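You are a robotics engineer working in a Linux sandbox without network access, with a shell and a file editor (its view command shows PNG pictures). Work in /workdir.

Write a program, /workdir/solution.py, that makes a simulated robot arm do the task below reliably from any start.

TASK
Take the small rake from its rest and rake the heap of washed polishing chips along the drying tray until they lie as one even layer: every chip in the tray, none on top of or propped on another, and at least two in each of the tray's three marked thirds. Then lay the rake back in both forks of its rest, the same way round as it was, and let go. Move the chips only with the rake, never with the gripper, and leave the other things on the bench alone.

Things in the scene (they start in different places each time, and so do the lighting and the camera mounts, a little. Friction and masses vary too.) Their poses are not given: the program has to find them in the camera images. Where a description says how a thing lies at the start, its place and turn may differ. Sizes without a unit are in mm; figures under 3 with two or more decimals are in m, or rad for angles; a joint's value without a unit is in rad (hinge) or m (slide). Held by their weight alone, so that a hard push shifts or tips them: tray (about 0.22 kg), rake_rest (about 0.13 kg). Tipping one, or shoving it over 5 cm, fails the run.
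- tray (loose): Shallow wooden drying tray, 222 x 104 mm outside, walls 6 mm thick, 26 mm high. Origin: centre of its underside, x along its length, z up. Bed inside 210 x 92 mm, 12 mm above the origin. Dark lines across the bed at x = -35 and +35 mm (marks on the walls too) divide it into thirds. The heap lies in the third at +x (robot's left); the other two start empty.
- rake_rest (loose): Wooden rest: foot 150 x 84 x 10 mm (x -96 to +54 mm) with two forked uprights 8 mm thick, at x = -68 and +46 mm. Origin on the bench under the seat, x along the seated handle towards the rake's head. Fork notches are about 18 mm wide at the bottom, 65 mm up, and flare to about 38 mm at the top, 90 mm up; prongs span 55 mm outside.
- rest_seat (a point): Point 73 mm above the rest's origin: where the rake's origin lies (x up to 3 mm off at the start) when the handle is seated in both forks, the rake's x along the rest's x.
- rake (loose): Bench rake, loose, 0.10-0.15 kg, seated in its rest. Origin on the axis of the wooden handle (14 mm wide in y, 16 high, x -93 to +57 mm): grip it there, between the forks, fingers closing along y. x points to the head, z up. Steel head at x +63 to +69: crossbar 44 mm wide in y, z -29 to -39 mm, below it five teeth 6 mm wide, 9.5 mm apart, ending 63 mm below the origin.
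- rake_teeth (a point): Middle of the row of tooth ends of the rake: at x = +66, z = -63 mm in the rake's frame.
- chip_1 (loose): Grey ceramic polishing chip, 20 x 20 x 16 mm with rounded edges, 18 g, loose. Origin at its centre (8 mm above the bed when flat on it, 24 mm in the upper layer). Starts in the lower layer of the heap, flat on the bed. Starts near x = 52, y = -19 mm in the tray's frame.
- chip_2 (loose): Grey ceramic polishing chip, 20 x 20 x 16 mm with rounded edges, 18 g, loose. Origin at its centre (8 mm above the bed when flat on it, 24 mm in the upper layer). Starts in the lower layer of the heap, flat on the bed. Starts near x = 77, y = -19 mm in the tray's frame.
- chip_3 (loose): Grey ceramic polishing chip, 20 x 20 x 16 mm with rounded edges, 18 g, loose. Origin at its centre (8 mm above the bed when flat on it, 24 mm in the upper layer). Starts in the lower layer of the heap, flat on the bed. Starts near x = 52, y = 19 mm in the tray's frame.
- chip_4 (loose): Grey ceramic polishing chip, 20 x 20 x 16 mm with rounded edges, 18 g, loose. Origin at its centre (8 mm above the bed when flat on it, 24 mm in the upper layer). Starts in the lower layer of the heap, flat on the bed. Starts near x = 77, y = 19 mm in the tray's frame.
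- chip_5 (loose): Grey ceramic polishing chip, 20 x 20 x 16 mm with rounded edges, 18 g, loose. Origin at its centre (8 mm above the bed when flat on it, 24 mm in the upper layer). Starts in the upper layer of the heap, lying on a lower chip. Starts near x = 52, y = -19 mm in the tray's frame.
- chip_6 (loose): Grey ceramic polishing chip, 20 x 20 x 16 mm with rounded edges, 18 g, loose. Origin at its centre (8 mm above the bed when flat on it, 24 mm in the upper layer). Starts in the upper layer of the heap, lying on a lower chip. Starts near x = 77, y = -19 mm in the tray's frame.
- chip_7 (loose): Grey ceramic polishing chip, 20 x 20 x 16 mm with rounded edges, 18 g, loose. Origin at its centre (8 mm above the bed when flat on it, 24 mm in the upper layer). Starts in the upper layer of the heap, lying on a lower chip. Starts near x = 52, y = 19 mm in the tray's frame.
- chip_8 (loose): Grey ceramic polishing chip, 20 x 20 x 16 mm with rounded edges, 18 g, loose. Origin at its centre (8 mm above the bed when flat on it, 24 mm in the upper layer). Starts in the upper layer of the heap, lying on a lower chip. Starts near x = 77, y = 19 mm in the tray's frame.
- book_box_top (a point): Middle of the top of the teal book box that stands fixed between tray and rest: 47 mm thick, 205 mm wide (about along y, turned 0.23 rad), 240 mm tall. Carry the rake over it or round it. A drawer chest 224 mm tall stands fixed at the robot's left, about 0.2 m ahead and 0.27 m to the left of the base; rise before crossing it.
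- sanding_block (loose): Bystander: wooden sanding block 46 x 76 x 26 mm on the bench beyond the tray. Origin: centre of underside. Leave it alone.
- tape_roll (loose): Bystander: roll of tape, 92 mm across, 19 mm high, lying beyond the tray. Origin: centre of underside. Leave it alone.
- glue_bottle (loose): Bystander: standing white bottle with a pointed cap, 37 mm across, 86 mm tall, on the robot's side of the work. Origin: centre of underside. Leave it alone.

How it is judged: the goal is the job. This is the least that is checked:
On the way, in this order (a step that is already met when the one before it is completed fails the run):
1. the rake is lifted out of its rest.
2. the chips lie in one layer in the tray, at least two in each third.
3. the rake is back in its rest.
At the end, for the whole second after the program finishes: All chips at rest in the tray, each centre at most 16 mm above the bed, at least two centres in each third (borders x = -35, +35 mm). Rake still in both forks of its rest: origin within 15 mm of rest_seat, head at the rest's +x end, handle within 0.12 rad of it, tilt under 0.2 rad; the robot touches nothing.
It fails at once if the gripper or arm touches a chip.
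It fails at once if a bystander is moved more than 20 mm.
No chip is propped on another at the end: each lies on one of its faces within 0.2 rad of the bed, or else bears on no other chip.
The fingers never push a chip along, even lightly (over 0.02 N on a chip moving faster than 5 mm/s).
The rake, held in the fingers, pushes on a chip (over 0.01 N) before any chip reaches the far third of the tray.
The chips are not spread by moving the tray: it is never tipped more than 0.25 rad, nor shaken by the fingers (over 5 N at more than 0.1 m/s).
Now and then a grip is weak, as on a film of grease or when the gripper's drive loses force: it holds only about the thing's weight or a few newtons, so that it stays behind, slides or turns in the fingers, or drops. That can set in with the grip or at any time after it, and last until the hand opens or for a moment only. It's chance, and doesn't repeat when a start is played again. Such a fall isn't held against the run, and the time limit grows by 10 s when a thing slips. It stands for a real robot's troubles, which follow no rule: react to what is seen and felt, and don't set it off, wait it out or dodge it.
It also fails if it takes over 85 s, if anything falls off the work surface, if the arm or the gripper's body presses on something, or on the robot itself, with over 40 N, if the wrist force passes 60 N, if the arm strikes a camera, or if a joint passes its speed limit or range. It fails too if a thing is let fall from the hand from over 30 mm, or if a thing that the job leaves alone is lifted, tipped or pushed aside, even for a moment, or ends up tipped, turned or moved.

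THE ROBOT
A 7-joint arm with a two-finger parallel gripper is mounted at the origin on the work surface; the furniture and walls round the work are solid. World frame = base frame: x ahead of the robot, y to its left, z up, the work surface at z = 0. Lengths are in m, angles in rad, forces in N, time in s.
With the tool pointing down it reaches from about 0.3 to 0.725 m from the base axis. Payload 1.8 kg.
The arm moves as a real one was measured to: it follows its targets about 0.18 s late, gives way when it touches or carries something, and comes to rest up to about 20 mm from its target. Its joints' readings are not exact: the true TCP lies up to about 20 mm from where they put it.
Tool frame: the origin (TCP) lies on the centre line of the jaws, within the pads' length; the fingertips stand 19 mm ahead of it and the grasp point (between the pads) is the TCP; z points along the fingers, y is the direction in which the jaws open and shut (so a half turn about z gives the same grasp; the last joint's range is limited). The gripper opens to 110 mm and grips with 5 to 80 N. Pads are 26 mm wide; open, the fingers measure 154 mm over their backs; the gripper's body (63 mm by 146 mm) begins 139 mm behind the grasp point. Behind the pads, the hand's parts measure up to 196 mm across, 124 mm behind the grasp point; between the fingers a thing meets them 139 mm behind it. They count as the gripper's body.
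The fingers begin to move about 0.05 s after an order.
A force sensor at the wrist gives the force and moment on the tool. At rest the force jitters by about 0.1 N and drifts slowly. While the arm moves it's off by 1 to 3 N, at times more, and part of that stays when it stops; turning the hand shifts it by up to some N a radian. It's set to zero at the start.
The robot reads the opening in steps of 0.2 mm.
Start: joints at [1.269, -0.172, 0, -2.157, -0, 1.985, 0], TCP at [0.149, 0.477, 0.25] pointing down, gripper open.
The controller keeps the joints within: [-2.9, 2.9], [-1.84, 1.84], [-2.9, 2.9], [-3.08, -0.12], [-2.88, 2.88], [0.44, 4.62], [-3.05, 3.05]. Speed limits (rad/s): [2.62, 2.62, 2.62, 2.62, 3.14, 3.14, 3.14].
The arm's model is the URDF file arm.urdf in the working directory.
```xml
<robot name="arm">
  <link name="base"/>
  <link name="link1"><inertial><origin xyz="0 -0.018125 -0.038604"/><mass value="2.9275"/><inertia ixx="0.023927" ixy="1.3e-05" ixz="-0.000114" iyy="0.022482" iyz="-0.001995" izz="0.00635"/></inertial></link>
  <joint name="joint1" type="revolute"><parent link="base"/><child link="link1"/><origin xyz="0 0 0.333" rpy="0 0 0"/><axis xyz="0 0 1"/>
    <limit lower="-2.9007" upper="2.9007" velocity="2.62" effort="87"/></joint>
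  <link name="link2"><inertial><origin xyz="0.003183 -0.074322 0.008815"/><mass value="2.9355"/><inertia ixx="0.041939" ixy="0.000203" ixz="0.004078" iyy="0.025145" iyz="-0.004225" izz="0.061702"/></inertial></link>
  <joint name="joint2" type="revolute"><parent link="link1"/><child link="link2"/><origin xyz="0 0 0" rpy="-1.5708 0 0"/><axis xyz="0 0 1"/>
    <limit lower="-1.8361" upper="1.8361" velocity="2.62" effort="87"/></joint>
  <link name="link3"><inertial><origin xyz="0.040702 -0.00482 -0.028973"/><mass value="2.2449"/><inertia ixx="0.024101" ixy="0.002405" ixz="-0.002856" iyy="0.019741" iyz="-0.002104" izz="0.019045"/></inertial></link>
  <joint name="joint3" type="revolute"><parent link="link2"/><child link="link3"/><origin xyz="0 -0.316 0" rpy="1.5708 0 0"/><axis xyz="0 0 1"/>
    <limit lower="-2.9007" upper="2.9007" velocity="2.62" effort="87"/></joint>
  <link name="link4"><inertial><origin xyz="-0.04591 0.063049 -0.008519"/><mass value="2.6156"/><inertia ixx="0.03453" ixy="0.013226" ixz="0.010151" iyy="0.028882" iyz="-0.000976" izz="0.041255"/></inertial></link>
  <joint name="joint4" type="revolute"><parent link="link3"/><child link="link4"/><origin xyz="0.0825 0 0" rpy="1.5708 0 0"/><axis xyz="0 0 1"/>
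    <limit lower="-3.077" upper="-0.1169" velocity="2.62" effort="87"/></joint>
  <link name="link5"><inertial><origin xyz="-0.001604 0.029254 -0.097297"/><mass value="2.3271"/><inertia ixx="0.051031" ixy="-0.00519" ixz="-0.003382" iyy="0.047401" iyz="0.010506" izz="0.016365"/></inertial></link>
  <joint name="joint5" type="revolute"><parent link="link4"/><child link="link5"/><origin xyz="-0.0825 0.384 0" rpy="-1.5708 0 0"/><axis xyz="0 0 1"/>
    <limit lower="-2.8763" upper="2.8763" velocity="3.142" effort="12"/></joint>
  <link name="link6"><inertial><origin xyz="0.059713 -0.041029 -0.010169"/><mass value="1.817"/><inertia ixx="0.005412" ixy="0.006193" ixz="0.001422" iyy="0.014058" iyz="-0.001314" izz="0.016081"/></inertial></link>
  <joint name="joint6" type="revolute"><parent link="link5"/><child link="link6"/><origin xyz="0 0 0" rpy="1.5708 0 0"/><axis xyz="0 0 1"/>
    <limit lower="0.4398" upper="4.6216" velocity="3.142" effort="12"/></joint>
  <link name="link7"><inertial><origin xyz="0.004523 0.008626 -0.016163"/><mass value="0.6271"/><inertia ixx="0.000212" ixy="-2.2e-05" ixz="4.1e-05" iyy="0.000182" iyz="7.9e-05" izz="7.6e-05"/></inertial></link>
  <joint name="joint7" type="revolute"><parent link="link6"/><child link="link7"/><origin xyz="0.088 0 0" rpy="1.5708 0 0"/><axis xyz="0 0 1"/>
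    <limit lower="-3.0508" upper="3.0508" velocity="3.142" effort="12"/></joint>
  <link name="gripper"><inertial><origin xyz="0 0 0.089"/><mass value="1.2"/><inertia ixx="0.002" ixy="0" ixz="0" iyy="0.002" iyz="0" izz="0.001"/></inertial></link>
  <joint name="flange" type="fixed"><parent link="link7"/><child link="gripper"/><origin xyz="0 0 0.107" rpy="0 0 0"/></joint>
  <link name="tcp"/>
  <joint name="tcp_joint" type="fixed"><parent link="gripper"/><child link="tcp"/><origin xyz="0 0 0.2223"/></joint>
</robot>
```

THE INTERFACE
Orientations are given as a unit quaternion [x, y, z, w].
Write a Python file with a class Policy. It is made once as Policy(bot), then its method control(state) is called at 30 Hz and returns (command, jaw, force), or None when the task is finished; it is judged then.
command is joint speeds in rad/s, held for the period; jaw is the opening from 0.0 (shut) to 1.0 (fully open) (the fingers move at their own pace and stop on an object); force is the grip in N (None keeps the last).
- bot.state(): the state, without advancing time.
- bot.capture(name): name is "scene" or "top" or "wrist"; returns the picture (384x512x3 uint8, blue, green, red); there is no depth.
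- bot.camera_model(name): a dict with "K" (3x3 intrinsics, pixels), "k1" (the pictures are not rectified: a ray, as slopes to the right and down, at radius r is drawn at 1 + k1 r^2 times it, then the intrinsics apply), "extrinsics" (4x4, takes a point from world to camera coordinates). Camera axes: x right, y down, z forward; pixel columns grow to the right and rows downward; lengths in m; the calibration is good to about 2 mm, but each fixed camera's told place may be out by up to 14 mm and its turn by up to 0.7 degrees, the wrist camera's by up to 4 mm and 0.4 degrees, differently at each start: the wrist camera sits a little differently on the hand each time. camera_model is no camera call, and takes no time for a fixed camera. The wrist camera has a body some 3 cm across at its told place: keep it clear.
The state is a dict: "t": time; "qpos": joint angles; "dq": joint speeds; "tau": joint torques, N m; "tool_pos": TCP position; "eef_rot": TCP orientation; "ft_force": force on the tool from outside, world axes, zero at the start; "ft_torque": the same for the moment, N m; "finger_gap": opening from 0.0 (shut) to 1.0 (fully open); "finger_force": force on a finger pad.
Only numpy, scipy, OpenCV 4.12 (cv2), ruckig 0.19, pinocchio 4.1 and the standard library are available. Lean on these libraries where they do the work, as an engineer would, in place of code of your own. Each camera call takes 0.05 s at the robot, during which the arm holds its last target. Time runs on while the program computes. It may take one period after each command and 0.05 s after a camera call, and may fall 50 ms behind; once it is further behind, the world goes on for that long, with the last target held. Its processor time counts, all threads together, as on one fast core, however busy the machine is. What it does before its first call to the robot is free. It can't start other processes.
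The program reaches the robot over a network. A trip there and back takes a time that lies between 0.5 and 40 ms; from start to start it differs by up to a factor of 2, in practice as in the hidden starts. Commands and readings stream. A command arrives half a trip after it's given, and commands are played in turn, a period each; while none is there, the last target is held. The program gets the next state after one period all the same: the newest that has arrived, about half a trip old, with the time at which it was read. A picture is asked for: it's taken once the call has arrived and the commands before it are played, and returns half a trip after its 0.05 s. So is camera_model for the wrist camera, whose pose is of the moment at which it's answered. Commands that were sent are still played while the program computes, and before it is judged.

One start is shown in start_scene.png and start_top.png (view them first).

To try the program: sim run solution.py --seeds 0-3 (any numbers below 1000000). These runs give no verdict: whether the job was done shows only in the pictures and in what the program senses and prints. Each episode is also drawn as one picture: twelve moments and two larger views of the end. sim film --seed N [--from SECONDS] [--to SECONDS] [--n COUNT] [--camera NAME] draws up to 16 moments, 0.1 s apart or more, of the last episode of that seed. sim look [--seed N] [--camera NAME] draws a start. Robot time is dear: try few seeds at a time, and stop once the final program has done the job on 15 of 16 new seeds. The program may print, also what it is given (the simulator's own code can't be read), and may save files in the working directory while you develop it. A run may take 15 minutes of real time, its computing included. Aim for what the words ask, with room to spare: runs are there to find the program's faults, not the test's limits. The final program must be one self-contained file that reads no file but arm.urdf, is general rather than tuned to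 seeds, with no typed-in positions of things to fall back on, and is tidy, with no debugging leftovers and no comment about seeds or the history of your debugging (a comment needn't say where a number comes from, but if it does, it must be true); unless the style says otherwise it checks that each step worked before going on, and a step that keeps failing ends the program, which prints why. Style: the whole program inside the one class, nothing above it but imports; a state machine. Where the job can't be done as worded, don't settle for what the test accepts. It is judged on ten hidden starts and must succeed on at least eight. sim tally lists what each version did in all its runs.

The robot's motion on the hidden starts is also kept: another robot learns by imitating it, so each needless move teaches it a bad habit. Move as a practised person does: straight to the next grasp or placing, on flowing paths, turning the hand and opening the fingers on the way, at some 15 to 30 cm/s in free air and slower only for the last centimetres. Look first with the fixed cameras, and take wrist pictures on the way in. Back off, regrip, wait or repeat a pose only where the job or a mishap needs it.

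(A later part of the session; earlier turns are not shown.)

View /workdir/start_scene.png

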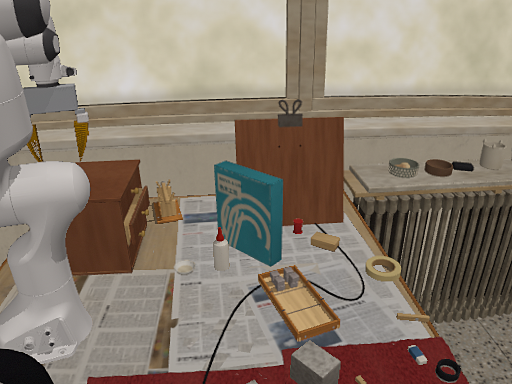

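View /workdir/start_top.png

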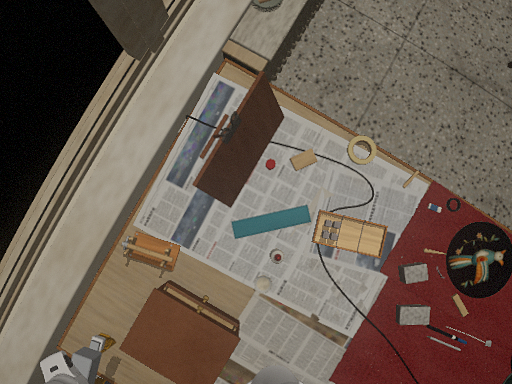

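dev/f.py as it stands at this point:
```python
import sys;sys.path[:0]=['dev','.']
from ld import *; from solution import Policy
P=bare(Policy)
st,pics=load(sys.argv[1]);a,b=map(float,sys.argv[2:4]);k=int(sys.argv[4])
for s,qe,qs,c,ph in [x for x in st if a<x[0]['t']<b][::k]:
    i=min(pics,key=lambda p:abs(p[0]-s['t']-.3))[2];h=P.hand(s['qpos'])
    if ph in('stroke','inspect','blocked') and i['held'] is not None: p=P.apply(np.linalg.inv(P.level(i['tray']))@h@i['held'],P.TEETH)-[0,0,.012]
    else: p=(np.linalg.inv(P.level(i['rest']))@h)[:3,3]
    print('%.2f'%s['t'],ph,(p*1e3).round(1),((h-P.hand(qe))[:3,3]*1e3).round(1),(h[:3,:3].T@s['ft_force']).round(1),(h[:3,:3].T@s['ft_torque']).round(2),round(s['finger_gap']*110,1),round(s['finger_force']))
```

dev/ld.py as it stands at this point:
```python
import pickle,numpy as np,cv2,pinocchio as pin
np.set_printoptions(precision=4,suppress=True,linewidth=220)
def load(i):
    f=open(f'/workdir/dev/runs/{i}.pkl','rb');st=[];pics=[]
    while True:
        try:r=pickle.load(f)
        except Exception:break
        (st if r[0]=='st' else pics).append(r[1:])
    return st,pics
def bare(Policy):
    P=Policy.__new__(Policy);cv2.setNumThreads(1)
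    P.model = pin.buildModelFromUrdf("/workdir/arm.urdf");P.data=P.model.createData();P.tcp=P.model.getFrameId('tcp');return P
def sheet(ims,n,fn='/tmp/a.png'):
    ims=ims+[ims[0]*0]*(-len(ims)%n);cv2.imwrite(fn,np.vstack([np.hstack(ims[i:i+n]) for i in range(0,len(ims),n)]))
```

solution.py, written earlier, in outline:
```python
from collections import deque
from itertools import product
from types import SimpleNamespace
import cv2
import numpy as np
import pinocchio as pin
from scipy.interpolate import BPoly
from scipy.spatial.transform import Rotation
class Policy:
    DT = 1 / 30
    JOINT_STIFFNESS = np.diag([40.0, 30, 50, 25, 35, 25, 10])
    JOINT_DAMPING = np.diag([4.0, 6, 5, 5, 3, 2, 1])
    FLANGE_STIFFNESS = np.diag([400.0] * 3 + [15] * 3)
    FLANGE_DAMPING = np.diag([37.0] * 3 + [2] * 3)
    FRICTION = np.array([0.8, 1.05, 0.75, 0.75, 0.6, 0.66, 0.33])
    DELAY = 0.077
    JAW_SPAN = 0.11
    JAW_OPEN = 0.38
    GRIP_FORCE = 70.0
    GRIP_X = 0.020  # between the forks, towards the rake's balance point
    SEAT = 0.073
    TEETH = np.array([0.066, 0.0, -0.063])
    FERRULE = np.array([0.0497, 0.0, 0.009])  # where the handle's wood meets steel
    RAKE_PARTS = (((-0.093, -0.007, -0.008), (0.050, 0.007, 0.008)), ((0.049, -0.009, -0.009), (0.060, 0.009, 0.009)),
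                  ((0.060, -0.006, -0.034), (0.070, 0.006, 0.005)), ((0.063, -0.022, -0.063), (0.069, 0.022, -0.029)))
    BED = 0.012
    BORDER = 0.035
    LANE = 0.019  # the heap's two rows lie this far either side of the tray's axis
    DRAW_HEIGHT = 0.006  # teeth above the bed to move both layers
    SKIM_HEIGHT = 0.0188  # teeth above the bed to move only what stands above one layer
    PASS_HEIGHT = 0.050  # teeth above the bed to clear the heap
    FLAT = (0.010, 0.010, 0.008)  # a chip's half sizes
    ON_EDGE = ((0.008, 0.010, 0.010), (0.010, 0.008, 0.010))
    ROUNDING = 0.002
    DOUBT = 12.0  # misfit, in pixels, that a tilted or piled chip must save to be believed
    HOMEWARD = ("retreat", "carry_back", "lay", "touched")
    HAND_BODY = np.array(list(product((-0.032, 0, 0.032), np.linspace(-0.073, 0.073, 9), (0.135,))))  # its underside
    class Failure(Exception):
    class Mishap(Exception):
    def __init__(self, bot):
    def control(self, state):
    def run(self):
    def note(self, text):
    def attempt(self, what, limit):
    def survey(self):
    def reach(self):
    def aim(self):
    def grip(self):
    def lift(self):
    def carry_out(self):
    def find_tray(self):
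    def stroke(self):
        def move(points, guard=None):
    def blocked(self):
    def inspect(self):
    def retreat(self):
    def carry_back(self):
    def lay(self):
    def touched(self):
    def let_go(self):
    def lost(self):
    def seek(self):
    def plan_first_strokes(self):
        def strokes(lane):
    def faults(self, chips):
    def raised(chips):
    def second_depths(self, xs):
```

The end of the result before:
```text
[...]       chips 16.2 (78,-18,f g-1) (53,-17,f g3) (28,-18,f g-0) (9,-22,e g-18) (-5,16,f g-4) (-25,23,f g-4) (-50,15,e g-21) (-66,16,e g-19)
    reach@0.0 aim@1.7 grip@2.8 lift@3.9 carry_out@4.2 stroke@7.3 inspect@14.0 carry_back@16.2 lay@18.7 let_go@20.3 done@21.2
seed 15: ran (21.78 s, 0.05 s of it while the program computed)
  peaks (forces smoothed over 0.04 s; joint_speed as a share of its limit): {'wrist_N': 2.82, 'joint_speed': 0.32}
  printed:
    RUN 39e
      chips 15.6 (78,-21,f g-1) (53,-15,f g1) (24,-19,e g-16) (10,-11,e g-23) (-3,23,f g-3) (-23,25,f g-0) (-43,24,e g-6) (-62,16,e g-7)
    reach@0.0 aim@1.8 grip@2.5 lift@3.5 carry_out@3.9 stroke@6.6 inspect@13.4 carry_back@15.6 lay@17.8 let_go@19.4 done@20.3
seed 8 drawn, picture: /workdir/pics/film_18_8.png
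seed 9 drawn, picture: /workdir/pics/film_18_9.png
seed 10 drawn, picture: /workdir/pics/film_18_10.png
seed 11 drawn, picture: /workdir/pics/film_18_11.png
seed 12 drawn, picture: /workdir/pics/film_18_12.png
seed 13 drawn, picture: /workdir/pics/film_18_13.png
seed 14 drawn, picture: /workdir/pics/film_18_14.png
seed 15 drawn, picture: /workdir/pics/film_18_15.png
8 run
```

```bash
cd /workdir; python dev/f.py 348 2.5 5 4; python dev/f.py 897 3.3 4.6 2;python dev/f.py 897 6.9 10.4 3; python dev/f.py 897 20.5 23 3; python - <<'E'
import sys;sys.path[:0]=['dev','.']
from ld import *; from solution import Policy
P=bare(Policy)
st,pics=load('348');o=[]
for t,v,i in pics[1:7]:
    print(t,[P.vector(i[k]) for k in('rest','rake') if i[k] is not None]);o.append(v.image)
sheet(o,3,'/tmp/b.png')
E
OMP_NUM_THREADS=1 python dev/t_chips.py 897 f48 f3a
```

View /tmp/b.png

View /tmp/a.png

```text
2.51 aim [ 29.6   9.8 149.4] [ 0.1 -0.1  1.5] [0.1 0.3 0.3] [ 0.02  0.07 -0.04] 41.9 0
2.64 grip [ 24.1   4.3 131.3] [-1.3  0.4  6.2] [-0.6 -0.2 -0.9] [-0.05  0.12 -0.01] 41.9 0
2.83 grip [ 21.4  -2.2 116.3] [3.4 0.3 2.3] [-0.9  0.5  4.1] [-0.2   0.09 -0.04] 41.9 0
2.96 grip [ 21.9  -3.4 115.6] [4.4 1.  9.8] [-1.7  3.3 12.3] [-0.07  0.2  -0.05] 41.9 0
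3.09 grip [ 23.2  -5.9 114.6] [ 7.2  2.4 16.9] [-3.9  5.5 20.1] [-0.25  0.48 -0.14] 41.9 0
3.23 grip [ 23.9  -7.  113.9] [ 9.   2.6 24.1] [-5.5  6.7 27.1] [-0.2   0.76 -0.18] 41.7 3
3.36 grip [ 21.5  -9.9 111.6] [10.9  2.8 31.1] [-6.3  7.  30.3] [-0.24  0.97 -0.23] 41.7 5
3.49 grip [ 22.1 -10.8 111.2] [12.3  3.  36.2] [-6.8  6.4 31.2] [-0.31  1.1  -0.28] 41.7 6
3.62 grip [ 22.3 -11.1 111.1] [12.8  3.1 38.2] [-6.9  6.  30.9] [-0.29  1.15 -0.29] 41.7 7
3.76 grip [ 22.3 -11.1 111.1] [12.9  3.1 38.3] [-7.2  5.7 30.6] [-0.31  1.22 -0.3 ] 41.7 7
3.89 grip [ 22.3 -11.1 111.1] [12.8  3.1 38.1] [-7.4  5.6 30.4] [-0.32  1.23 -0.32] 41.7 7
4.03 grip [ 22.3 -11.1 111.1] [12.8  3.1 38.1] [-7.6  5.4 29.4] [-0.64  1.24 -0.34] 40.1 2
4.16 grip [ 23.  -12.5 110.9] [14.1  4.1 37.9] [-6.2  1.9 27.1] [-1.2   0.91 -0.31] 5.5 0
4.29 grip [ 23.  -12.5 110.9] [14.1  4.1 37.8] [-5.8  0.5 26.2] [-1.42  0.87 -0.34] 0.5 0
4.42 grip [ 23.  -12.5 110.9] [14.1  4.1 37.8] [-6.   0.4 26.3] [-1.43  0.89 -0.34] 0.5 0
4.61 let_go [ 23.1 -12.5 110.9] [14.1  4.1 37.9] [-6.8  1.5 26.9] [-1.24  1.01 -0.37] 9.4 0
4.74 let_go [ 23.1 -12.4 110.9] [14.   4.2 37.9] [-8.1  5.9 30.8] [-0.27  1.39 -0.36] 39.0 7
4.88 let_go [ 22.9 -10.9 110.9] [12.5  3.7 37.6] [-7.7  4.2 28.9] [-0.63  1.39 -0.4 ] 41.5 6
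3.31 grip [22.8  0.8 77.8] [ 0.6 -0.5 -0.3] [ 0.   0.7 -0.1] [-0.04  0.04  0.01] 41.9 0
3.38 grip [22.9  0.9 74.9] [ 0.7 -0.5 -0.5] [-0.4  0.3 -0.5] [-0.03  0.06  0.  ] 41.9 0
3.44 grip [23.   1.1 73. ] [ 0.7 -0.5 -0.8] [ 0.1  0.5 -0.3] [-0.04  0.05 -0.  ] 40.3 0
3.51 grip [23.1  1.3 72. ] [ 0.6 -0.5 -1. ] [-0.   0.7 -0.2] [-0.05  0.04  0.01] 21.9 0
3.58 lift [23.3  1.4 71.8] [ 0.6 -0.3 -0.9] [-0.2  0.3  0.3] [-0.19  0.22  0.01] 11.2 70
3.69 lift [23.3  1.4 71.8] [ 0.5 -0.2 -1. ] [0.  0.3 0.3] [-0.09  0.11  0.02] 11.2 70
3.76 lift [23.3  1.4 71.8] [ 0.5 -0.2 -1.1] [-0.   0.4  0.2] [-0.02  0.06 -0.01] 12.5 12
3.83 lift [23.4  1.4 72. ] [ 0.6 -0.2 -1.2] [-0.   0.9 -0.9] [ 0.04  0.08 -0.  ] 13.4 5
3.89 lift [23.5  1.3 72.7] [ 0.7 -0.1 -1.1] [ 0.1  0.7 -1. ] [ 0.04  0.08 -0.03] 13.4 5
3.96 carry_out [23.6  1.3 74.5] [ 0.7 -0.  -1.1] [ 0.1  0.6 -1.1] [ 0.01  0.07 -0.  ] 13.4 5
4.03 carry_out [23.7  1.2 77.6] [ 0.8  0.1 -1.2] [ 0.4  0.8 -1. ] [0.01 0.06 0.01] 13.4 5
4.09 carry_out [23.9  1.1 82.2] [ 1.   0.2 -1.5] [ 0.5  1.2 -1. ] [ 0.02  0.06 -0.01] 13.4 5
4.16 carry_out [24.1  0.9 88.4] [ 1.1  0.3 -2. ] [ 0.1  0.7 -1.4] [-0.    0.04  0.01] 13.4 5
4.22 carry_out [24.2  0.8 96.1] [ 1.3  0.4 -2.5] [ 0.4  1.  -1.3] [-0.    0.04  0.  ] 13.0 5
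4.29 carry_out [ 24.1   0.9 105.6] [ 1.2  0.4 -2.9] [-0.   0.4 -0.9] [-0.27  0.11  0.05] 8.7 0
4.36 let_go [ 24.3   0.7 117. ] [ 1.3  0.6 -2.8] [ 0.6  0.4 -1.6] [-0.02  0.02 -0.  ] 2.1 0
4.42 let_go [ 24.4   0.6 129.9] [ 1.4  0.7 -2.4] [ 0.   0.4 -0.7] [-0.06  0.02 -0.01] 2.3 0
4.49 let_go [ 25.2  -0.1 140. ] [2.1 1.2 3.1] [0.2 0.1 6.7] [-0.13  0.    0.  ] 20.5 0
4.56 let_go [ 25.6  -0.5 139.3] [2.  1.3 8. ] [0.2 0.2 2.5] [-0.09  0.01  0.01] 36.5 0
6.92 grip [23.1  1.1 76.9] [-0.2 -0.2 -0.1] [0.8 0.3 0.2] [-0.01  0.05  0.  ] 41.9 0
7.02 grip [23.2  1.2 73.4] [-0.1 -0.2 -0.5] [ 0.3 -0.1 -0.1] [-0.    0.06  0.01] 40.3 0
7.12 grip [23.2  1.2 72.2] [-0.1 -0.2 -0.7] [ 0.2 -0.2  1. ] [-0.21  0.14 -0.  ] 11.4 35
7.27 lift [23.3  1.2 72.2] [-0.1 -0.1 -0.7] [-0.1  0.3  0.6] [-0.02  0.12  0.01] 9.1 70
7.42 lift [23.3  1.1 72.3] [ 0.  -0.1 -1. ] [-0.1  0.2 -1.1] [-0.01  0.06 -0.  ] 11.4 26
7.53 lift [23.5  1.  72.9] [ 0.2  0.  -1.3] [-0.   0.1 -1.5] [-0.05  0.03  0.  ] 11.4 26
7.62 carry_out [23.5  1.  75.2] [ 0.2  0.  -1.9] [ 0.   0.4 -1.4] [-0.04  0.06  0.01] 11.4 26
7.72 carry_out [23.7  0.8 81.1] [ 0.4  0.2 -2.7] [-0.1  0.4 -2.1] [-0.06  0.05  0.02] 11.4 26
7.83 carry_out [24.   0.5 91. ] [ 0.7  0.4 -3.3] [ 0.4  0.2 -2. ] [-0.07  0.04  0.02] 11.4 26
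7.92 carry_out [ 24.    0.6 104.9] [ 0.6  0.4 -3.6] [ 0.   0.3 -1.5] [-0.06  0.03  0.  ] 11.4 26
8.03 carry_out [ 23.9   0.6 122.4] [ 0.6  0.4 -3.6] [-0.2  0.1 -2.6] [-0.07  0.03  0.02] 11.4 26
8.12 retreat [ 23.8   0.7 142.2] [ 0.5  0.6 -3.2] [-0.2  0.9 -2.2] [-0.04  0.04 -0.  ] 11.4 26
8.22 retreat [ 23.4   0.8 162.1] [ 0.2  0.6 -1. ] [0.6 0.8 2.7] [ 0.06  0.2  -0.  ] 11.4 26
8.32 retreat [ 24.5  -0.5 165.1] [1.4 0.9 7.4] [-0.3 -0.   0.5] [-0.12  0.01  0.02] 11.4 26
8.43 retreat [ 23.1   0.8 155.2] [-0.3 -0.5  5.8] [-0.4  0.5 -1.6] [-0.02  0.11  0.  ] 11.4 26
8.53 carry_back [ 22.2   1.7 149.3] [-1.4 -1.3 -1.4] [ 0.3  0.1 -4. ] [-0.06  0.1  -0.02] 11.4 26
8.62 lay [ 23.    1.1 154.2] [ -0.7  -0.5 -10.5] [-0.1  1.  -2.7] [-0.06 -0.01  0.01] 11.4 26
8.78 lay [ 24.    0.2 170.4] [ 0.6  1.  -1.4] [ 0.6  0.7 -0.1] [-0.07  0.02  0.01] 11.4 26
8.88 lay [ 23.   -0.1 174.3] [0.7 1.2 2.8] [-0.2  1.   1.4] [-0.04  0.05  0.02] 11.4 26
8.97 lay [ 20.6  -0.1 166.9] [0.1 0.3 9.9] [-0.   0.2 -0. ] [-0.04  0.11  0.01] 11.4 26
9.12 lay [ 18.6   0.3 146.1] [-0.6 -1.2  0.7] [-0.8 -0.2 -2.5] [-0.02  0.08 -0.01] 11.4 26
9.22 lay [ 18.5   0.3 134.7] [-0.6 -1.2 -0.9] [-0.7  0.4 -1.5] [-0.05  0.06  0.  ] 11.4 26
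9.32 lay [ 19.2  -0.4 125.7] [ 0.2 -0.7  0.2] [ 0.1  0.4 -1.3] [-0.08  0.03 -0.01] 11.4 26
9.43 lay [ 19.4  -0.5 117.7] [ 0.4 -0.6  1.4] [-0.3  0.9 -1.4] [-0.06  0.03  0.01] 11.4 26
9.53 lay [ 19.1  -0.2 109.7] [ 0.  -0.8  1.4] [-0.2  0.2 -1.3] [-0.03  0.03  0.02] 11.4 26
9.62 lay [ 18.9  -0.1 101.9] [-0.2 -0.9  0.7] [ 0.2  0.1 -0.9] [-0.03  0.05  0.01] 11.4 26
9.72 lay [19.  -0.1 94.9] [-0.1 -0.8  0.2] [-0.3 -0.1 -1.4] [-0.07  0.03  0.01] 11.4 26
9.82 lay [19.4 -0.1 88.9] [ 0.  -0.5  0.3] [ 0.1  0.2 -1.5] [-0.07  0.03  0.01] 11.4 26
9.93 lay [19.8  0.2 83.7] [-0.2 -0.1  0.3] [-0.2  0.4 -1.4] [-0.03  0.05  0.  ] 11.4 26
10.03 lay [19.9  0.4 79.6] [-0.4  0.1  0.1] [ 0.   0.4 -1.3] [-0.04  0.05  0.01] 11.4 26
10.12 lay [19.9  0.5 76.7] [-0.5  0.1 -0.1] [ 0.2  0.2 -1.8] [-0.05  0.06  0.01] 11.4 26
10.22 let_go [19.9  0.4 74.8] [-0.4  0.2 -0.2] [ 0.1  0.2 -1.7] [-0.05  0.05 -0.01] 11.4 26
10.32 let_go [20.1  0.3 73.7] [-0.2  0.2 -0. ] [ 0.2 -0.1 -0.3] [-0.04  0.05  0.  ] 30.5 0
20.52 stroke [-9.3  6.2 50.2] [-1.1 -1.7 -0. ] [ 1.2 -0.2 -0.4] [-0.04  0.13 -0.01] 9.1 70
20.62 stroke [ 7.9  2.1 49.3] [-0.7 -1.4 -0.8] [-0.7  0.1 -1.7] [-0.06  0.12  0.01] 9.1 70
20.73 stroke [24.2 -1.6 49.2] [-0.8 -1.7 -0.8] [-0.7 -0.3 -1. ] [-0.02  0.13  0.  ] 9.1 70
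20.82 stroke [40.4 -5.5 49.7] [-0.8 -2.1 -0.3] [-0.9  0.3 -1.3] [-0.03  0.14  0.01] 9.1 70
20.93 stroke [57.  -9.3 50. ] [-0.9 -2.   0. ] [ 0.9  1.  -0.9] [-0.08  0.16 -0.01] 9.1 70
21.02 stroke [ 73.8 -12.8  50. ] [-0.9 -1.4  0.2] [ 1.   0.5 -1. ] [-0.03  0.06  0.01] 9.1 70
21.12 stroke [ 88.7 -16.   49.6] [-0.7 -0.4  0.8] [ 1.6  1.  -0.3] [-0.04 -0.03  0.02] 9.1 70
21.27 stroke [101.  -18.8  45.4] [0.4 1.5 1.5] [ 1.  0. -1.] [-0.1  -0.02 -0.  ] 9.1 70
21.38 stroke [102.2 -19.2  40.7] [0.4 1.4 0.9] [ 0.2  0.7 -0.8] [-0.05  0.11 -0.01] 9.1 70
21.48 stroke [101.8 -19.   35.7] [0.2 1.4 0.4] [ 0.3 -0.  -1. ] [-0.04  0.11  0.01] 9.1 70
21.57 stroke [101.1 -18.6  30.9] [-0.   0.9  0.6] [-0.6  0.6 -1.3] [-0.03  0.11  0.02] 9.1 70
21.68 stroke [ 99.9 -18.5  26.3] [-0.3 -0.2  1. ] [-0.7  0.4 -0.6] [-0.02  0.11  0.  ] 9.1 70
21.77 stroke [ 99.  -18.2  21.6] [-0.4 -0.4  0.9] [ 0.   1.  -1.4] [-0.05  0.09 -0.01] 9.1 70
21.88 stroke [ 97.  -18.   18.1] [-0.2  0.9  0.2] [ 0.8  0.2 -1.5] [-0.08  0.04 -0.  ] 9.1 70
21.98 stroke [ 91.8 -17.8  16.4] [ 0.1  2.3 -0.4] [ 1.6  0.7 -0.8] [-0.06  0.02 -0.  ] 9.1 70
22.07 stroke [ 83.2 -18.5  16.4] [ 0.7  2.1 -0.2] [ 0.9 -0.2 -1.5] [-0.03 -0.06  0.01] 9.1 70
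22.18 stroke [ 72.5 -19.3  18.9] [0.6 1.2 0.2] [ 0.3  0.6 -0.7] [-0.07  0.08  0.01] 9.1 70
22.27 stroke [ 62.6 -19.1  19.1] [0.2 0.6 0.4] [ 0.5  0.8 -1.3] [-0.02  0.06  0.01] 9.1 70
22.38 stroke [ 53.7 -19.1  19.1] [0.2 0.7 0.3] [ 0.1  0.8 -1.1] [-0.05  0.06  0.  ] 9.1 70
22.48 stroke [ 45.2 -19.1  19. ] [0.3 1.1 0.2] [ 0.3 -0.2 -1.4] [-0.02  0.02  0.01] 9.1 70
22.57 stroke [ 36.3 -19.1  18.9] [0.4 1.3 0.1] [-0.3  0.4 -1.7] [-0.04  0.02  0.01] 9.1 70
22.68 stroke [ 27.2 -19.1  19. ] [0.3 1.  0.2] [ 0.8  0.3 -1.5] [-0.06  0.07 -0.  ] 9.1 70
22.77 inspect [ 18.7 -19.   19.9] [ 0.1  0.3 -0.2] [-0.3  1.  -1.7] [-0.05  0.12  0.02] 9.1 70
22.88 inspect [ 12.6 -18.9  23.4] [-0.2 -0.4 -1.2] [-0.4  0.2 -2.1] [-0.01  0.13 -0.01] 9.1 70
22.98 inspect [  9.3 -19.2  30.7] [-0.  -0.9 -2.5] [ 0.1 -0.2 -1.7] [-0.03  0.16  0.  ] 9.1 70
0.1583 [array([ 0.525 ,  0.36  ,  0.    ,  0.    , -0.    ,  1.8108]), array([ 0.525 ,  0.36  ,  0.073 ,  0.    , -0.    ,  1.8108])]
2.0083 [array([ 0.525 ,  0.36  ,  0.    ,  0.    , -0.    ,  1.8108]), array([ 0.525 ,  0.36  ,  0.073 ,  0.    , -0.    ,  1.8108])]
2.6917 [array([0.5434, 0.3467, 0.0008, 0.    , 0.    , 1.7445]), array([ 0.542 ,  0.3482,  0.0738,  0.    , -0.    ,  1.7469])]
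4.5083 [array([ 0.5411,  0.3493,  0.0024, -0.    ,  0.    ,  1.7498]), array([ 0.5388,  0.3504,  0.0754,  0.    , -0.    ,  1.7522])]
5.6333 [array([ 0.5411,  0.3493,  0.0024, -0.    ,  0.    ,  1.7498]), array([ 0.5388,  0.3504,  0.0754,  0.    , -0.    ,  1.7522])]
5.6833 [array([ 0.5412,  0.3487,  0.002 , -0.    ,  0.    ,  1.7485]), array([ 0.5388,  0.3499,  0.075 ,  0.    , -0.    ,  1.7516])]
897 0.04 14 0.046 0.26
   (78,-15,f g0) (14,-20,f g0) (-1,24,f g-2) (-16,-19,f g9) (-17,-19,P g105) (-20,25,f g1) (-48,25,e g1) (-67,25,e g-26)
897 0.034 14 0.043 0.25
   (78,-15,f g0) (14,-19,f g0) (-1,24,f g-2) (-14,-20,f g-3) (-21,25,f g0) (-37,-20,e g-37) (-47,23,f g1) (-67,24,e g-25)
897 0.035 15 0.043 0.27
   (78,-15,f g0) (44,-19,f g0) (25,-20,e g-6) (8,-21,f g-0) (-1,24,f g-1) (-20,25,f g2) (-47,23,f g-3) (-67,25,e g-22)
no fit wrist (np.int64(49), np.int64(78), np.int64(75), np.int64(156))
f48 0.023 16 0.045 0.24
   (78,-18,f g-1) (53,-17,f g3) (28,-18,f g-0) (9,-22,e g-18) (-5,16,f g-4) (-25,23,f g-3) (-50,15,e g-21) (-66,16,e g-19)
f3a 0.022 16 0.042 0.29
   (78,-18,f g-1) (53,-20,f g-1) (29,-15,e g-11) (13,-14,e g-16) (-1,21,f g-1) (-21,18,f g0) (-42,17,e g-7) (-60,18,f g0)
```

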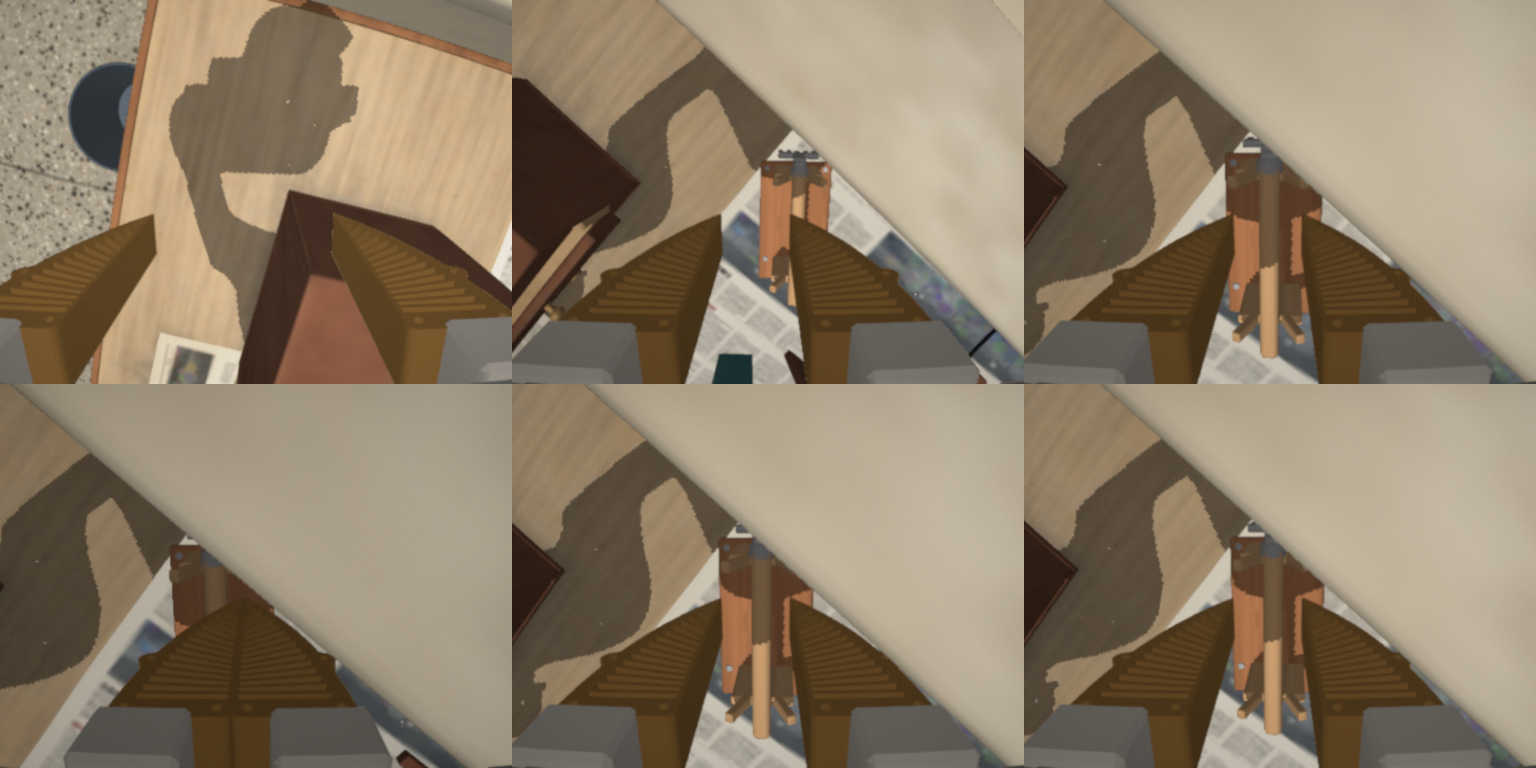

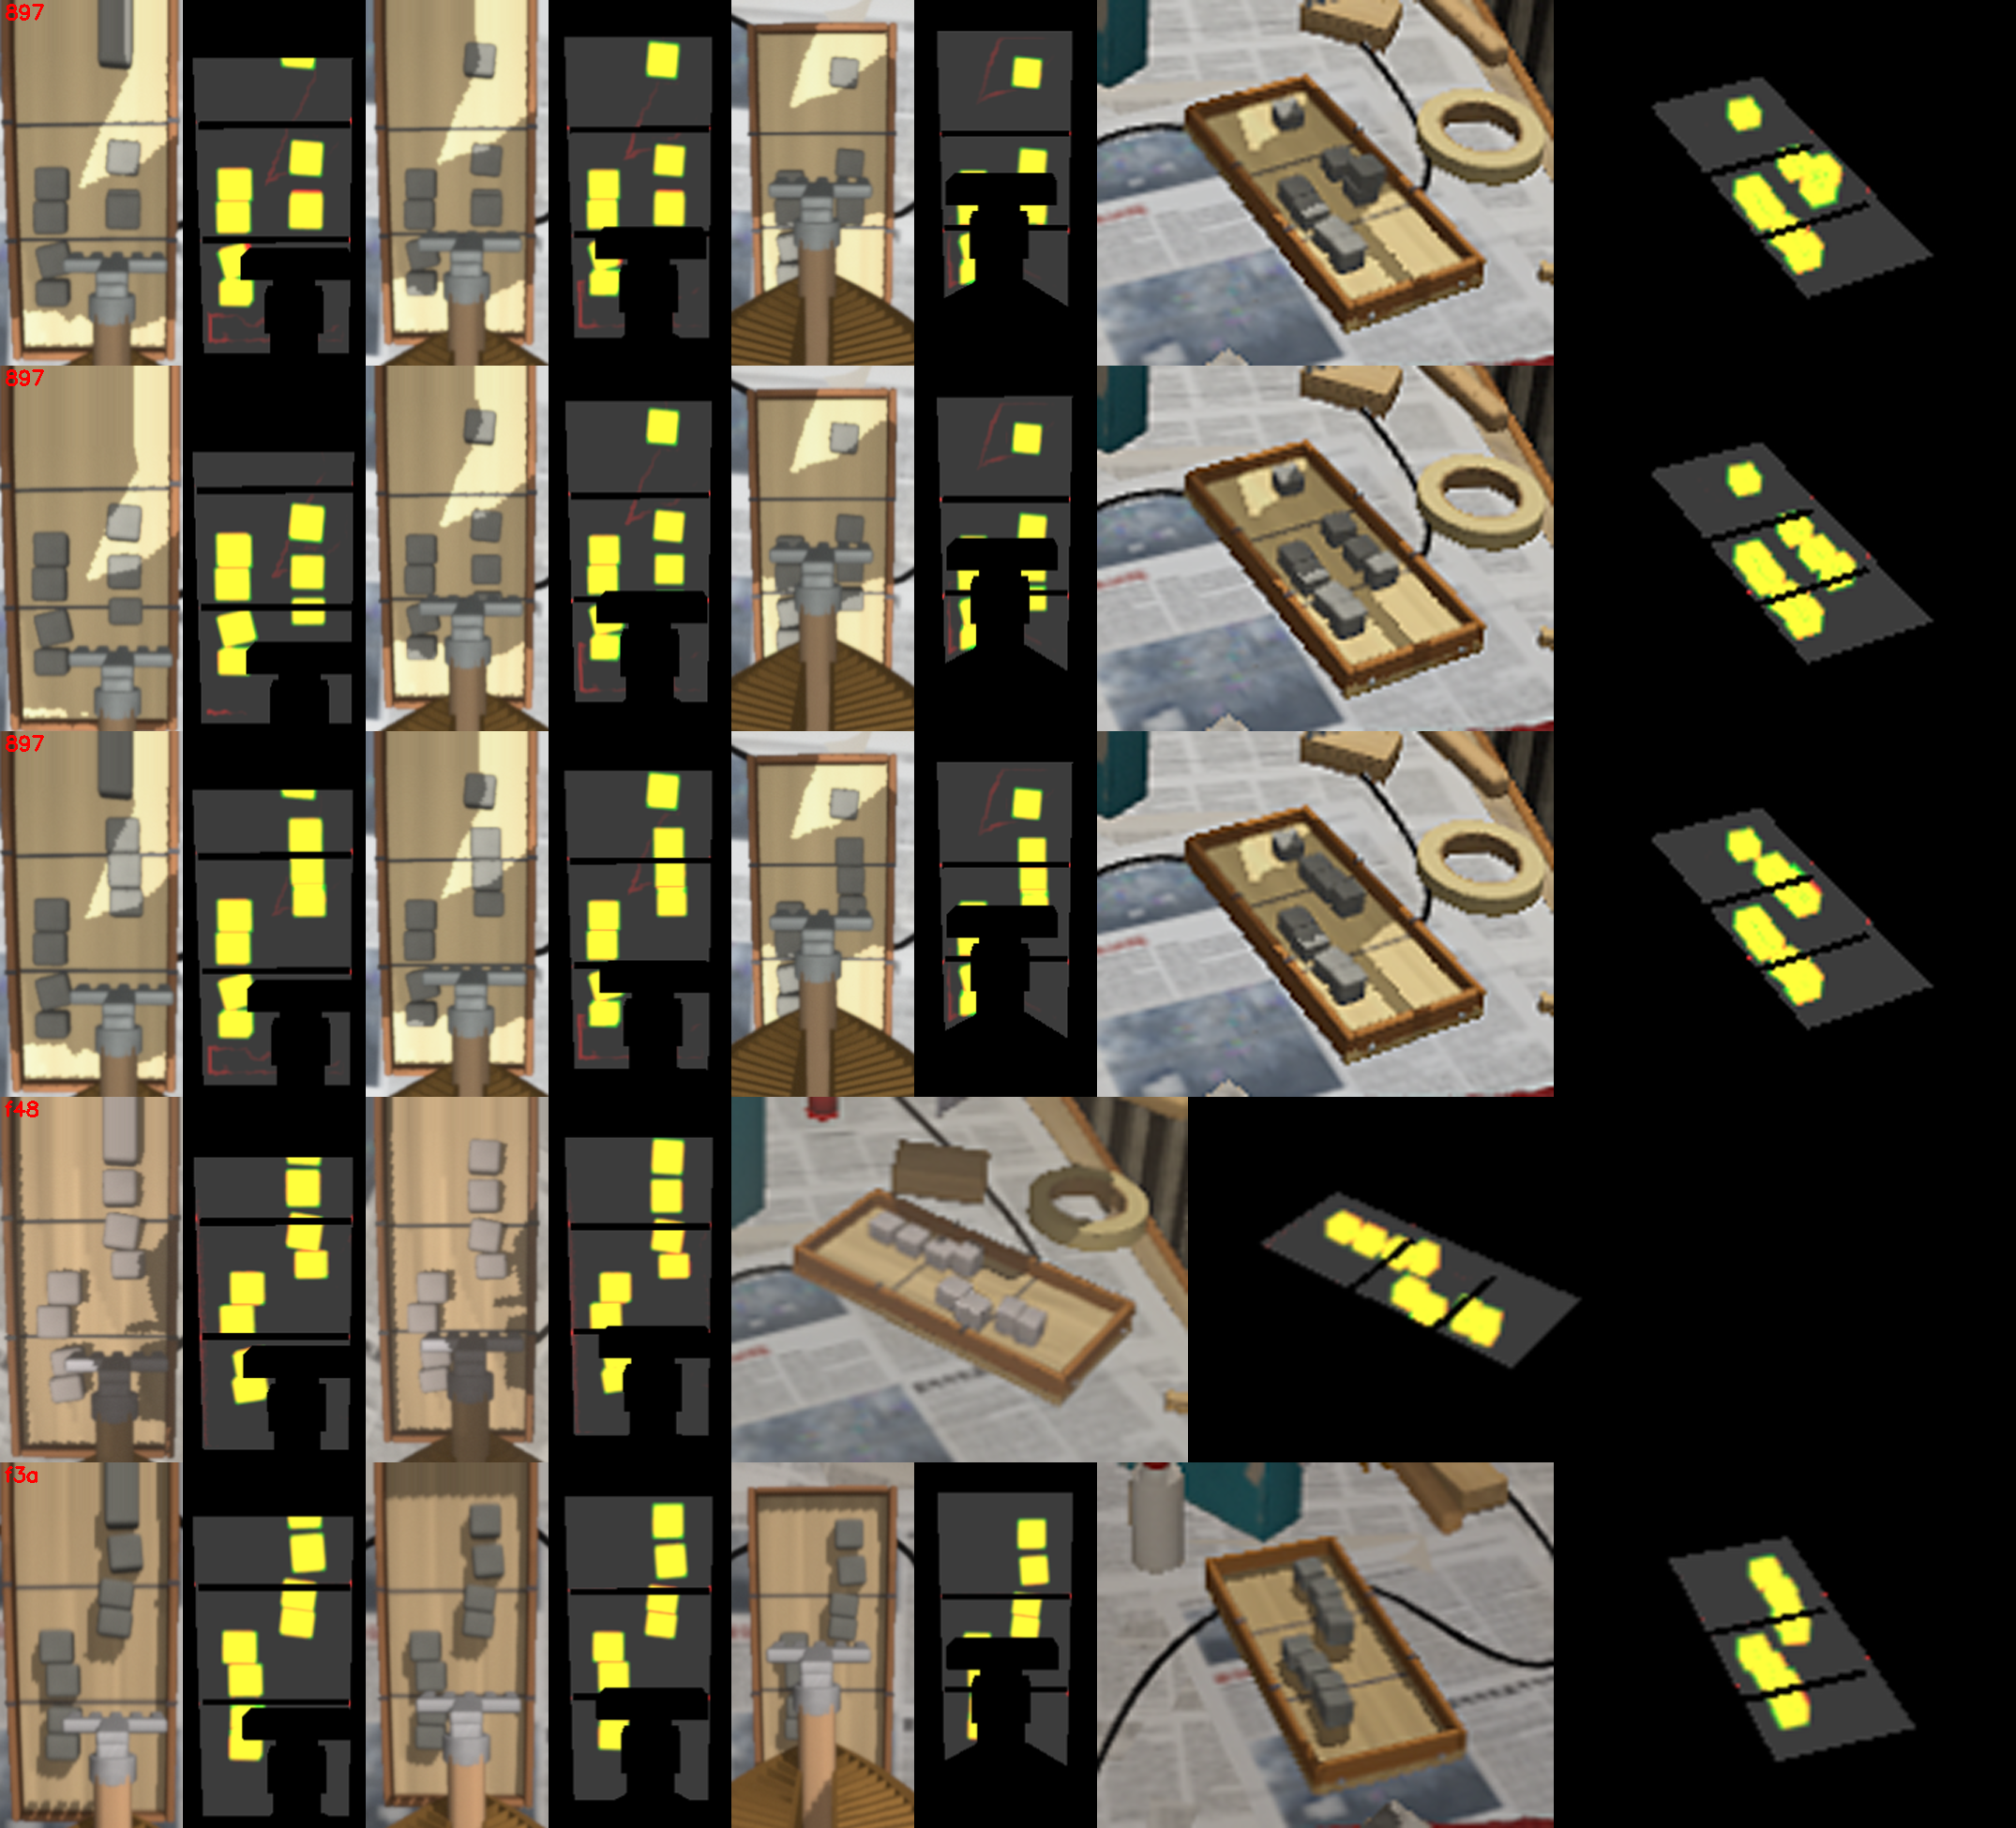

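```bash
cd /workdir; cat > dev/sill.py <<'E'
import sys;sys.path[:0]=['dev','.']
from ld import *; from solution import Policy
from scipy.optimize import least_squares
P=bare(Policy)
st,pics=load('348')
obs=[(pics[2][1],[(146,0),(320,160),(511,345)]),(pics[3][1],[(45,0),(230,140),(511,357)]),(pics[4][1],[(14,0),(190,144),(475,383)])]
def res(p):
    o=[]
    for v,pts in obs:
        s=np.linspace(-.3,.3,3000)[:,None];n=np.array([np.cos(p[0]),np.sin(p[0]),0]);L=P.project(v,np.array([.55,.43,p[2]])+n*p[1]+s*[n[1],-n[0],0])
        for q in pts:
            d=L-q;k=np.linalg.norm(d,axis=1).argmin();t=L[min(k+1,2999)]-L[max(k-1,0)];o.append((d[k,0]*t[1]-d[k,1]*t[0])/np.linalg.norm(t))
    return o
r=least_squares(res,[1.0,0,.23],diff_step=1e-3,x_scale=.01);print(r.x,r.fun)
n=np.array([np.cos(r.x[0]),np.sin(r.x[0]),0]);L=np.array([.55,.43,r.x[2]])+n*r.x[1]+np.linspace(-.4,.4,20)[:,None]*[n[1],-n[0],0];print(n,L[0]@n)
ims=[]
for v in (pics[0][1],pics[-1][1],pics[-2][1]):
    im=cv2.resize(v.image,None,fx=2,fy=2)
    for p in P.project(v,L):cv2.circle(im,tuple((p*2).astype(int)),2,(0,0,255),-1)
    ims.append(im)
sheet(ims,2)
for l in sorted(np.load('dev/layouts.npy').tolist(),key=lambda l:-(np.r_[np.array(l[5:7])+[.538,.044]-np.array(l[9:11]),0]@n))[:14]:
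    l=np.array(l);T=P.pose(*(l[5:7]+np.array([.538,.044])-l[9:11]),yaw=l[7])@P.pose(.021);print(P.vector(T)[[0,1,5]],[round(1e3*(L[0]@n-(P.apply(T,np.array(p))@n).max())) for p in([[.052,.073,0],[.052,-.073,0]],[[.035,.064,0],[.035,-.064,0]])])
E
python dev/sill.py; sim film --seed 10 --from 3.5 --to 3.6 --n 1 --camera scene
```

View /tmp/a.png

```text
[ 1.057  -0.0039  0.2476] [ -8.7787  -3.0926   3.34    15.586    5.2377 -11.9586  -8.3088  -4.2707   8.3488]
[0.4915 0.8709 0.    ] 0.6408580560042225
[0.484  0.4001 1.86  ] [-34, -16]
[0.5332 0.3685 1.8   ] [-30, -11]
[0.4852 0.3885 1.8   ] [-24, -5]
[0.465 0.401 1.62 ] [-20, -1]
[0.4472 0.4083 1.32  ] [-4, 15]
[0.514  0.3686 1.38  ] [-5, 14]
[0.5247 0.3608 1.44  ] [-7, 12]
[0.5452 0.3445 1.8   ] [-15, 4]
[0.5345 0.3487 1.74  ] [-12, 7]
[0.4862 0.377  1.56  ] [-7, 12]
[0.545 0.341 1.62 ] [-7, 12]
[0.4835 0.3729 1.5   ] [0, 19]
[0.421 0.405 1.62 ] [-2, 18]
[0.4852 0.3645 1.8   ] [-3, 16]
picture: /workdir/pics/part_4_10.png
```

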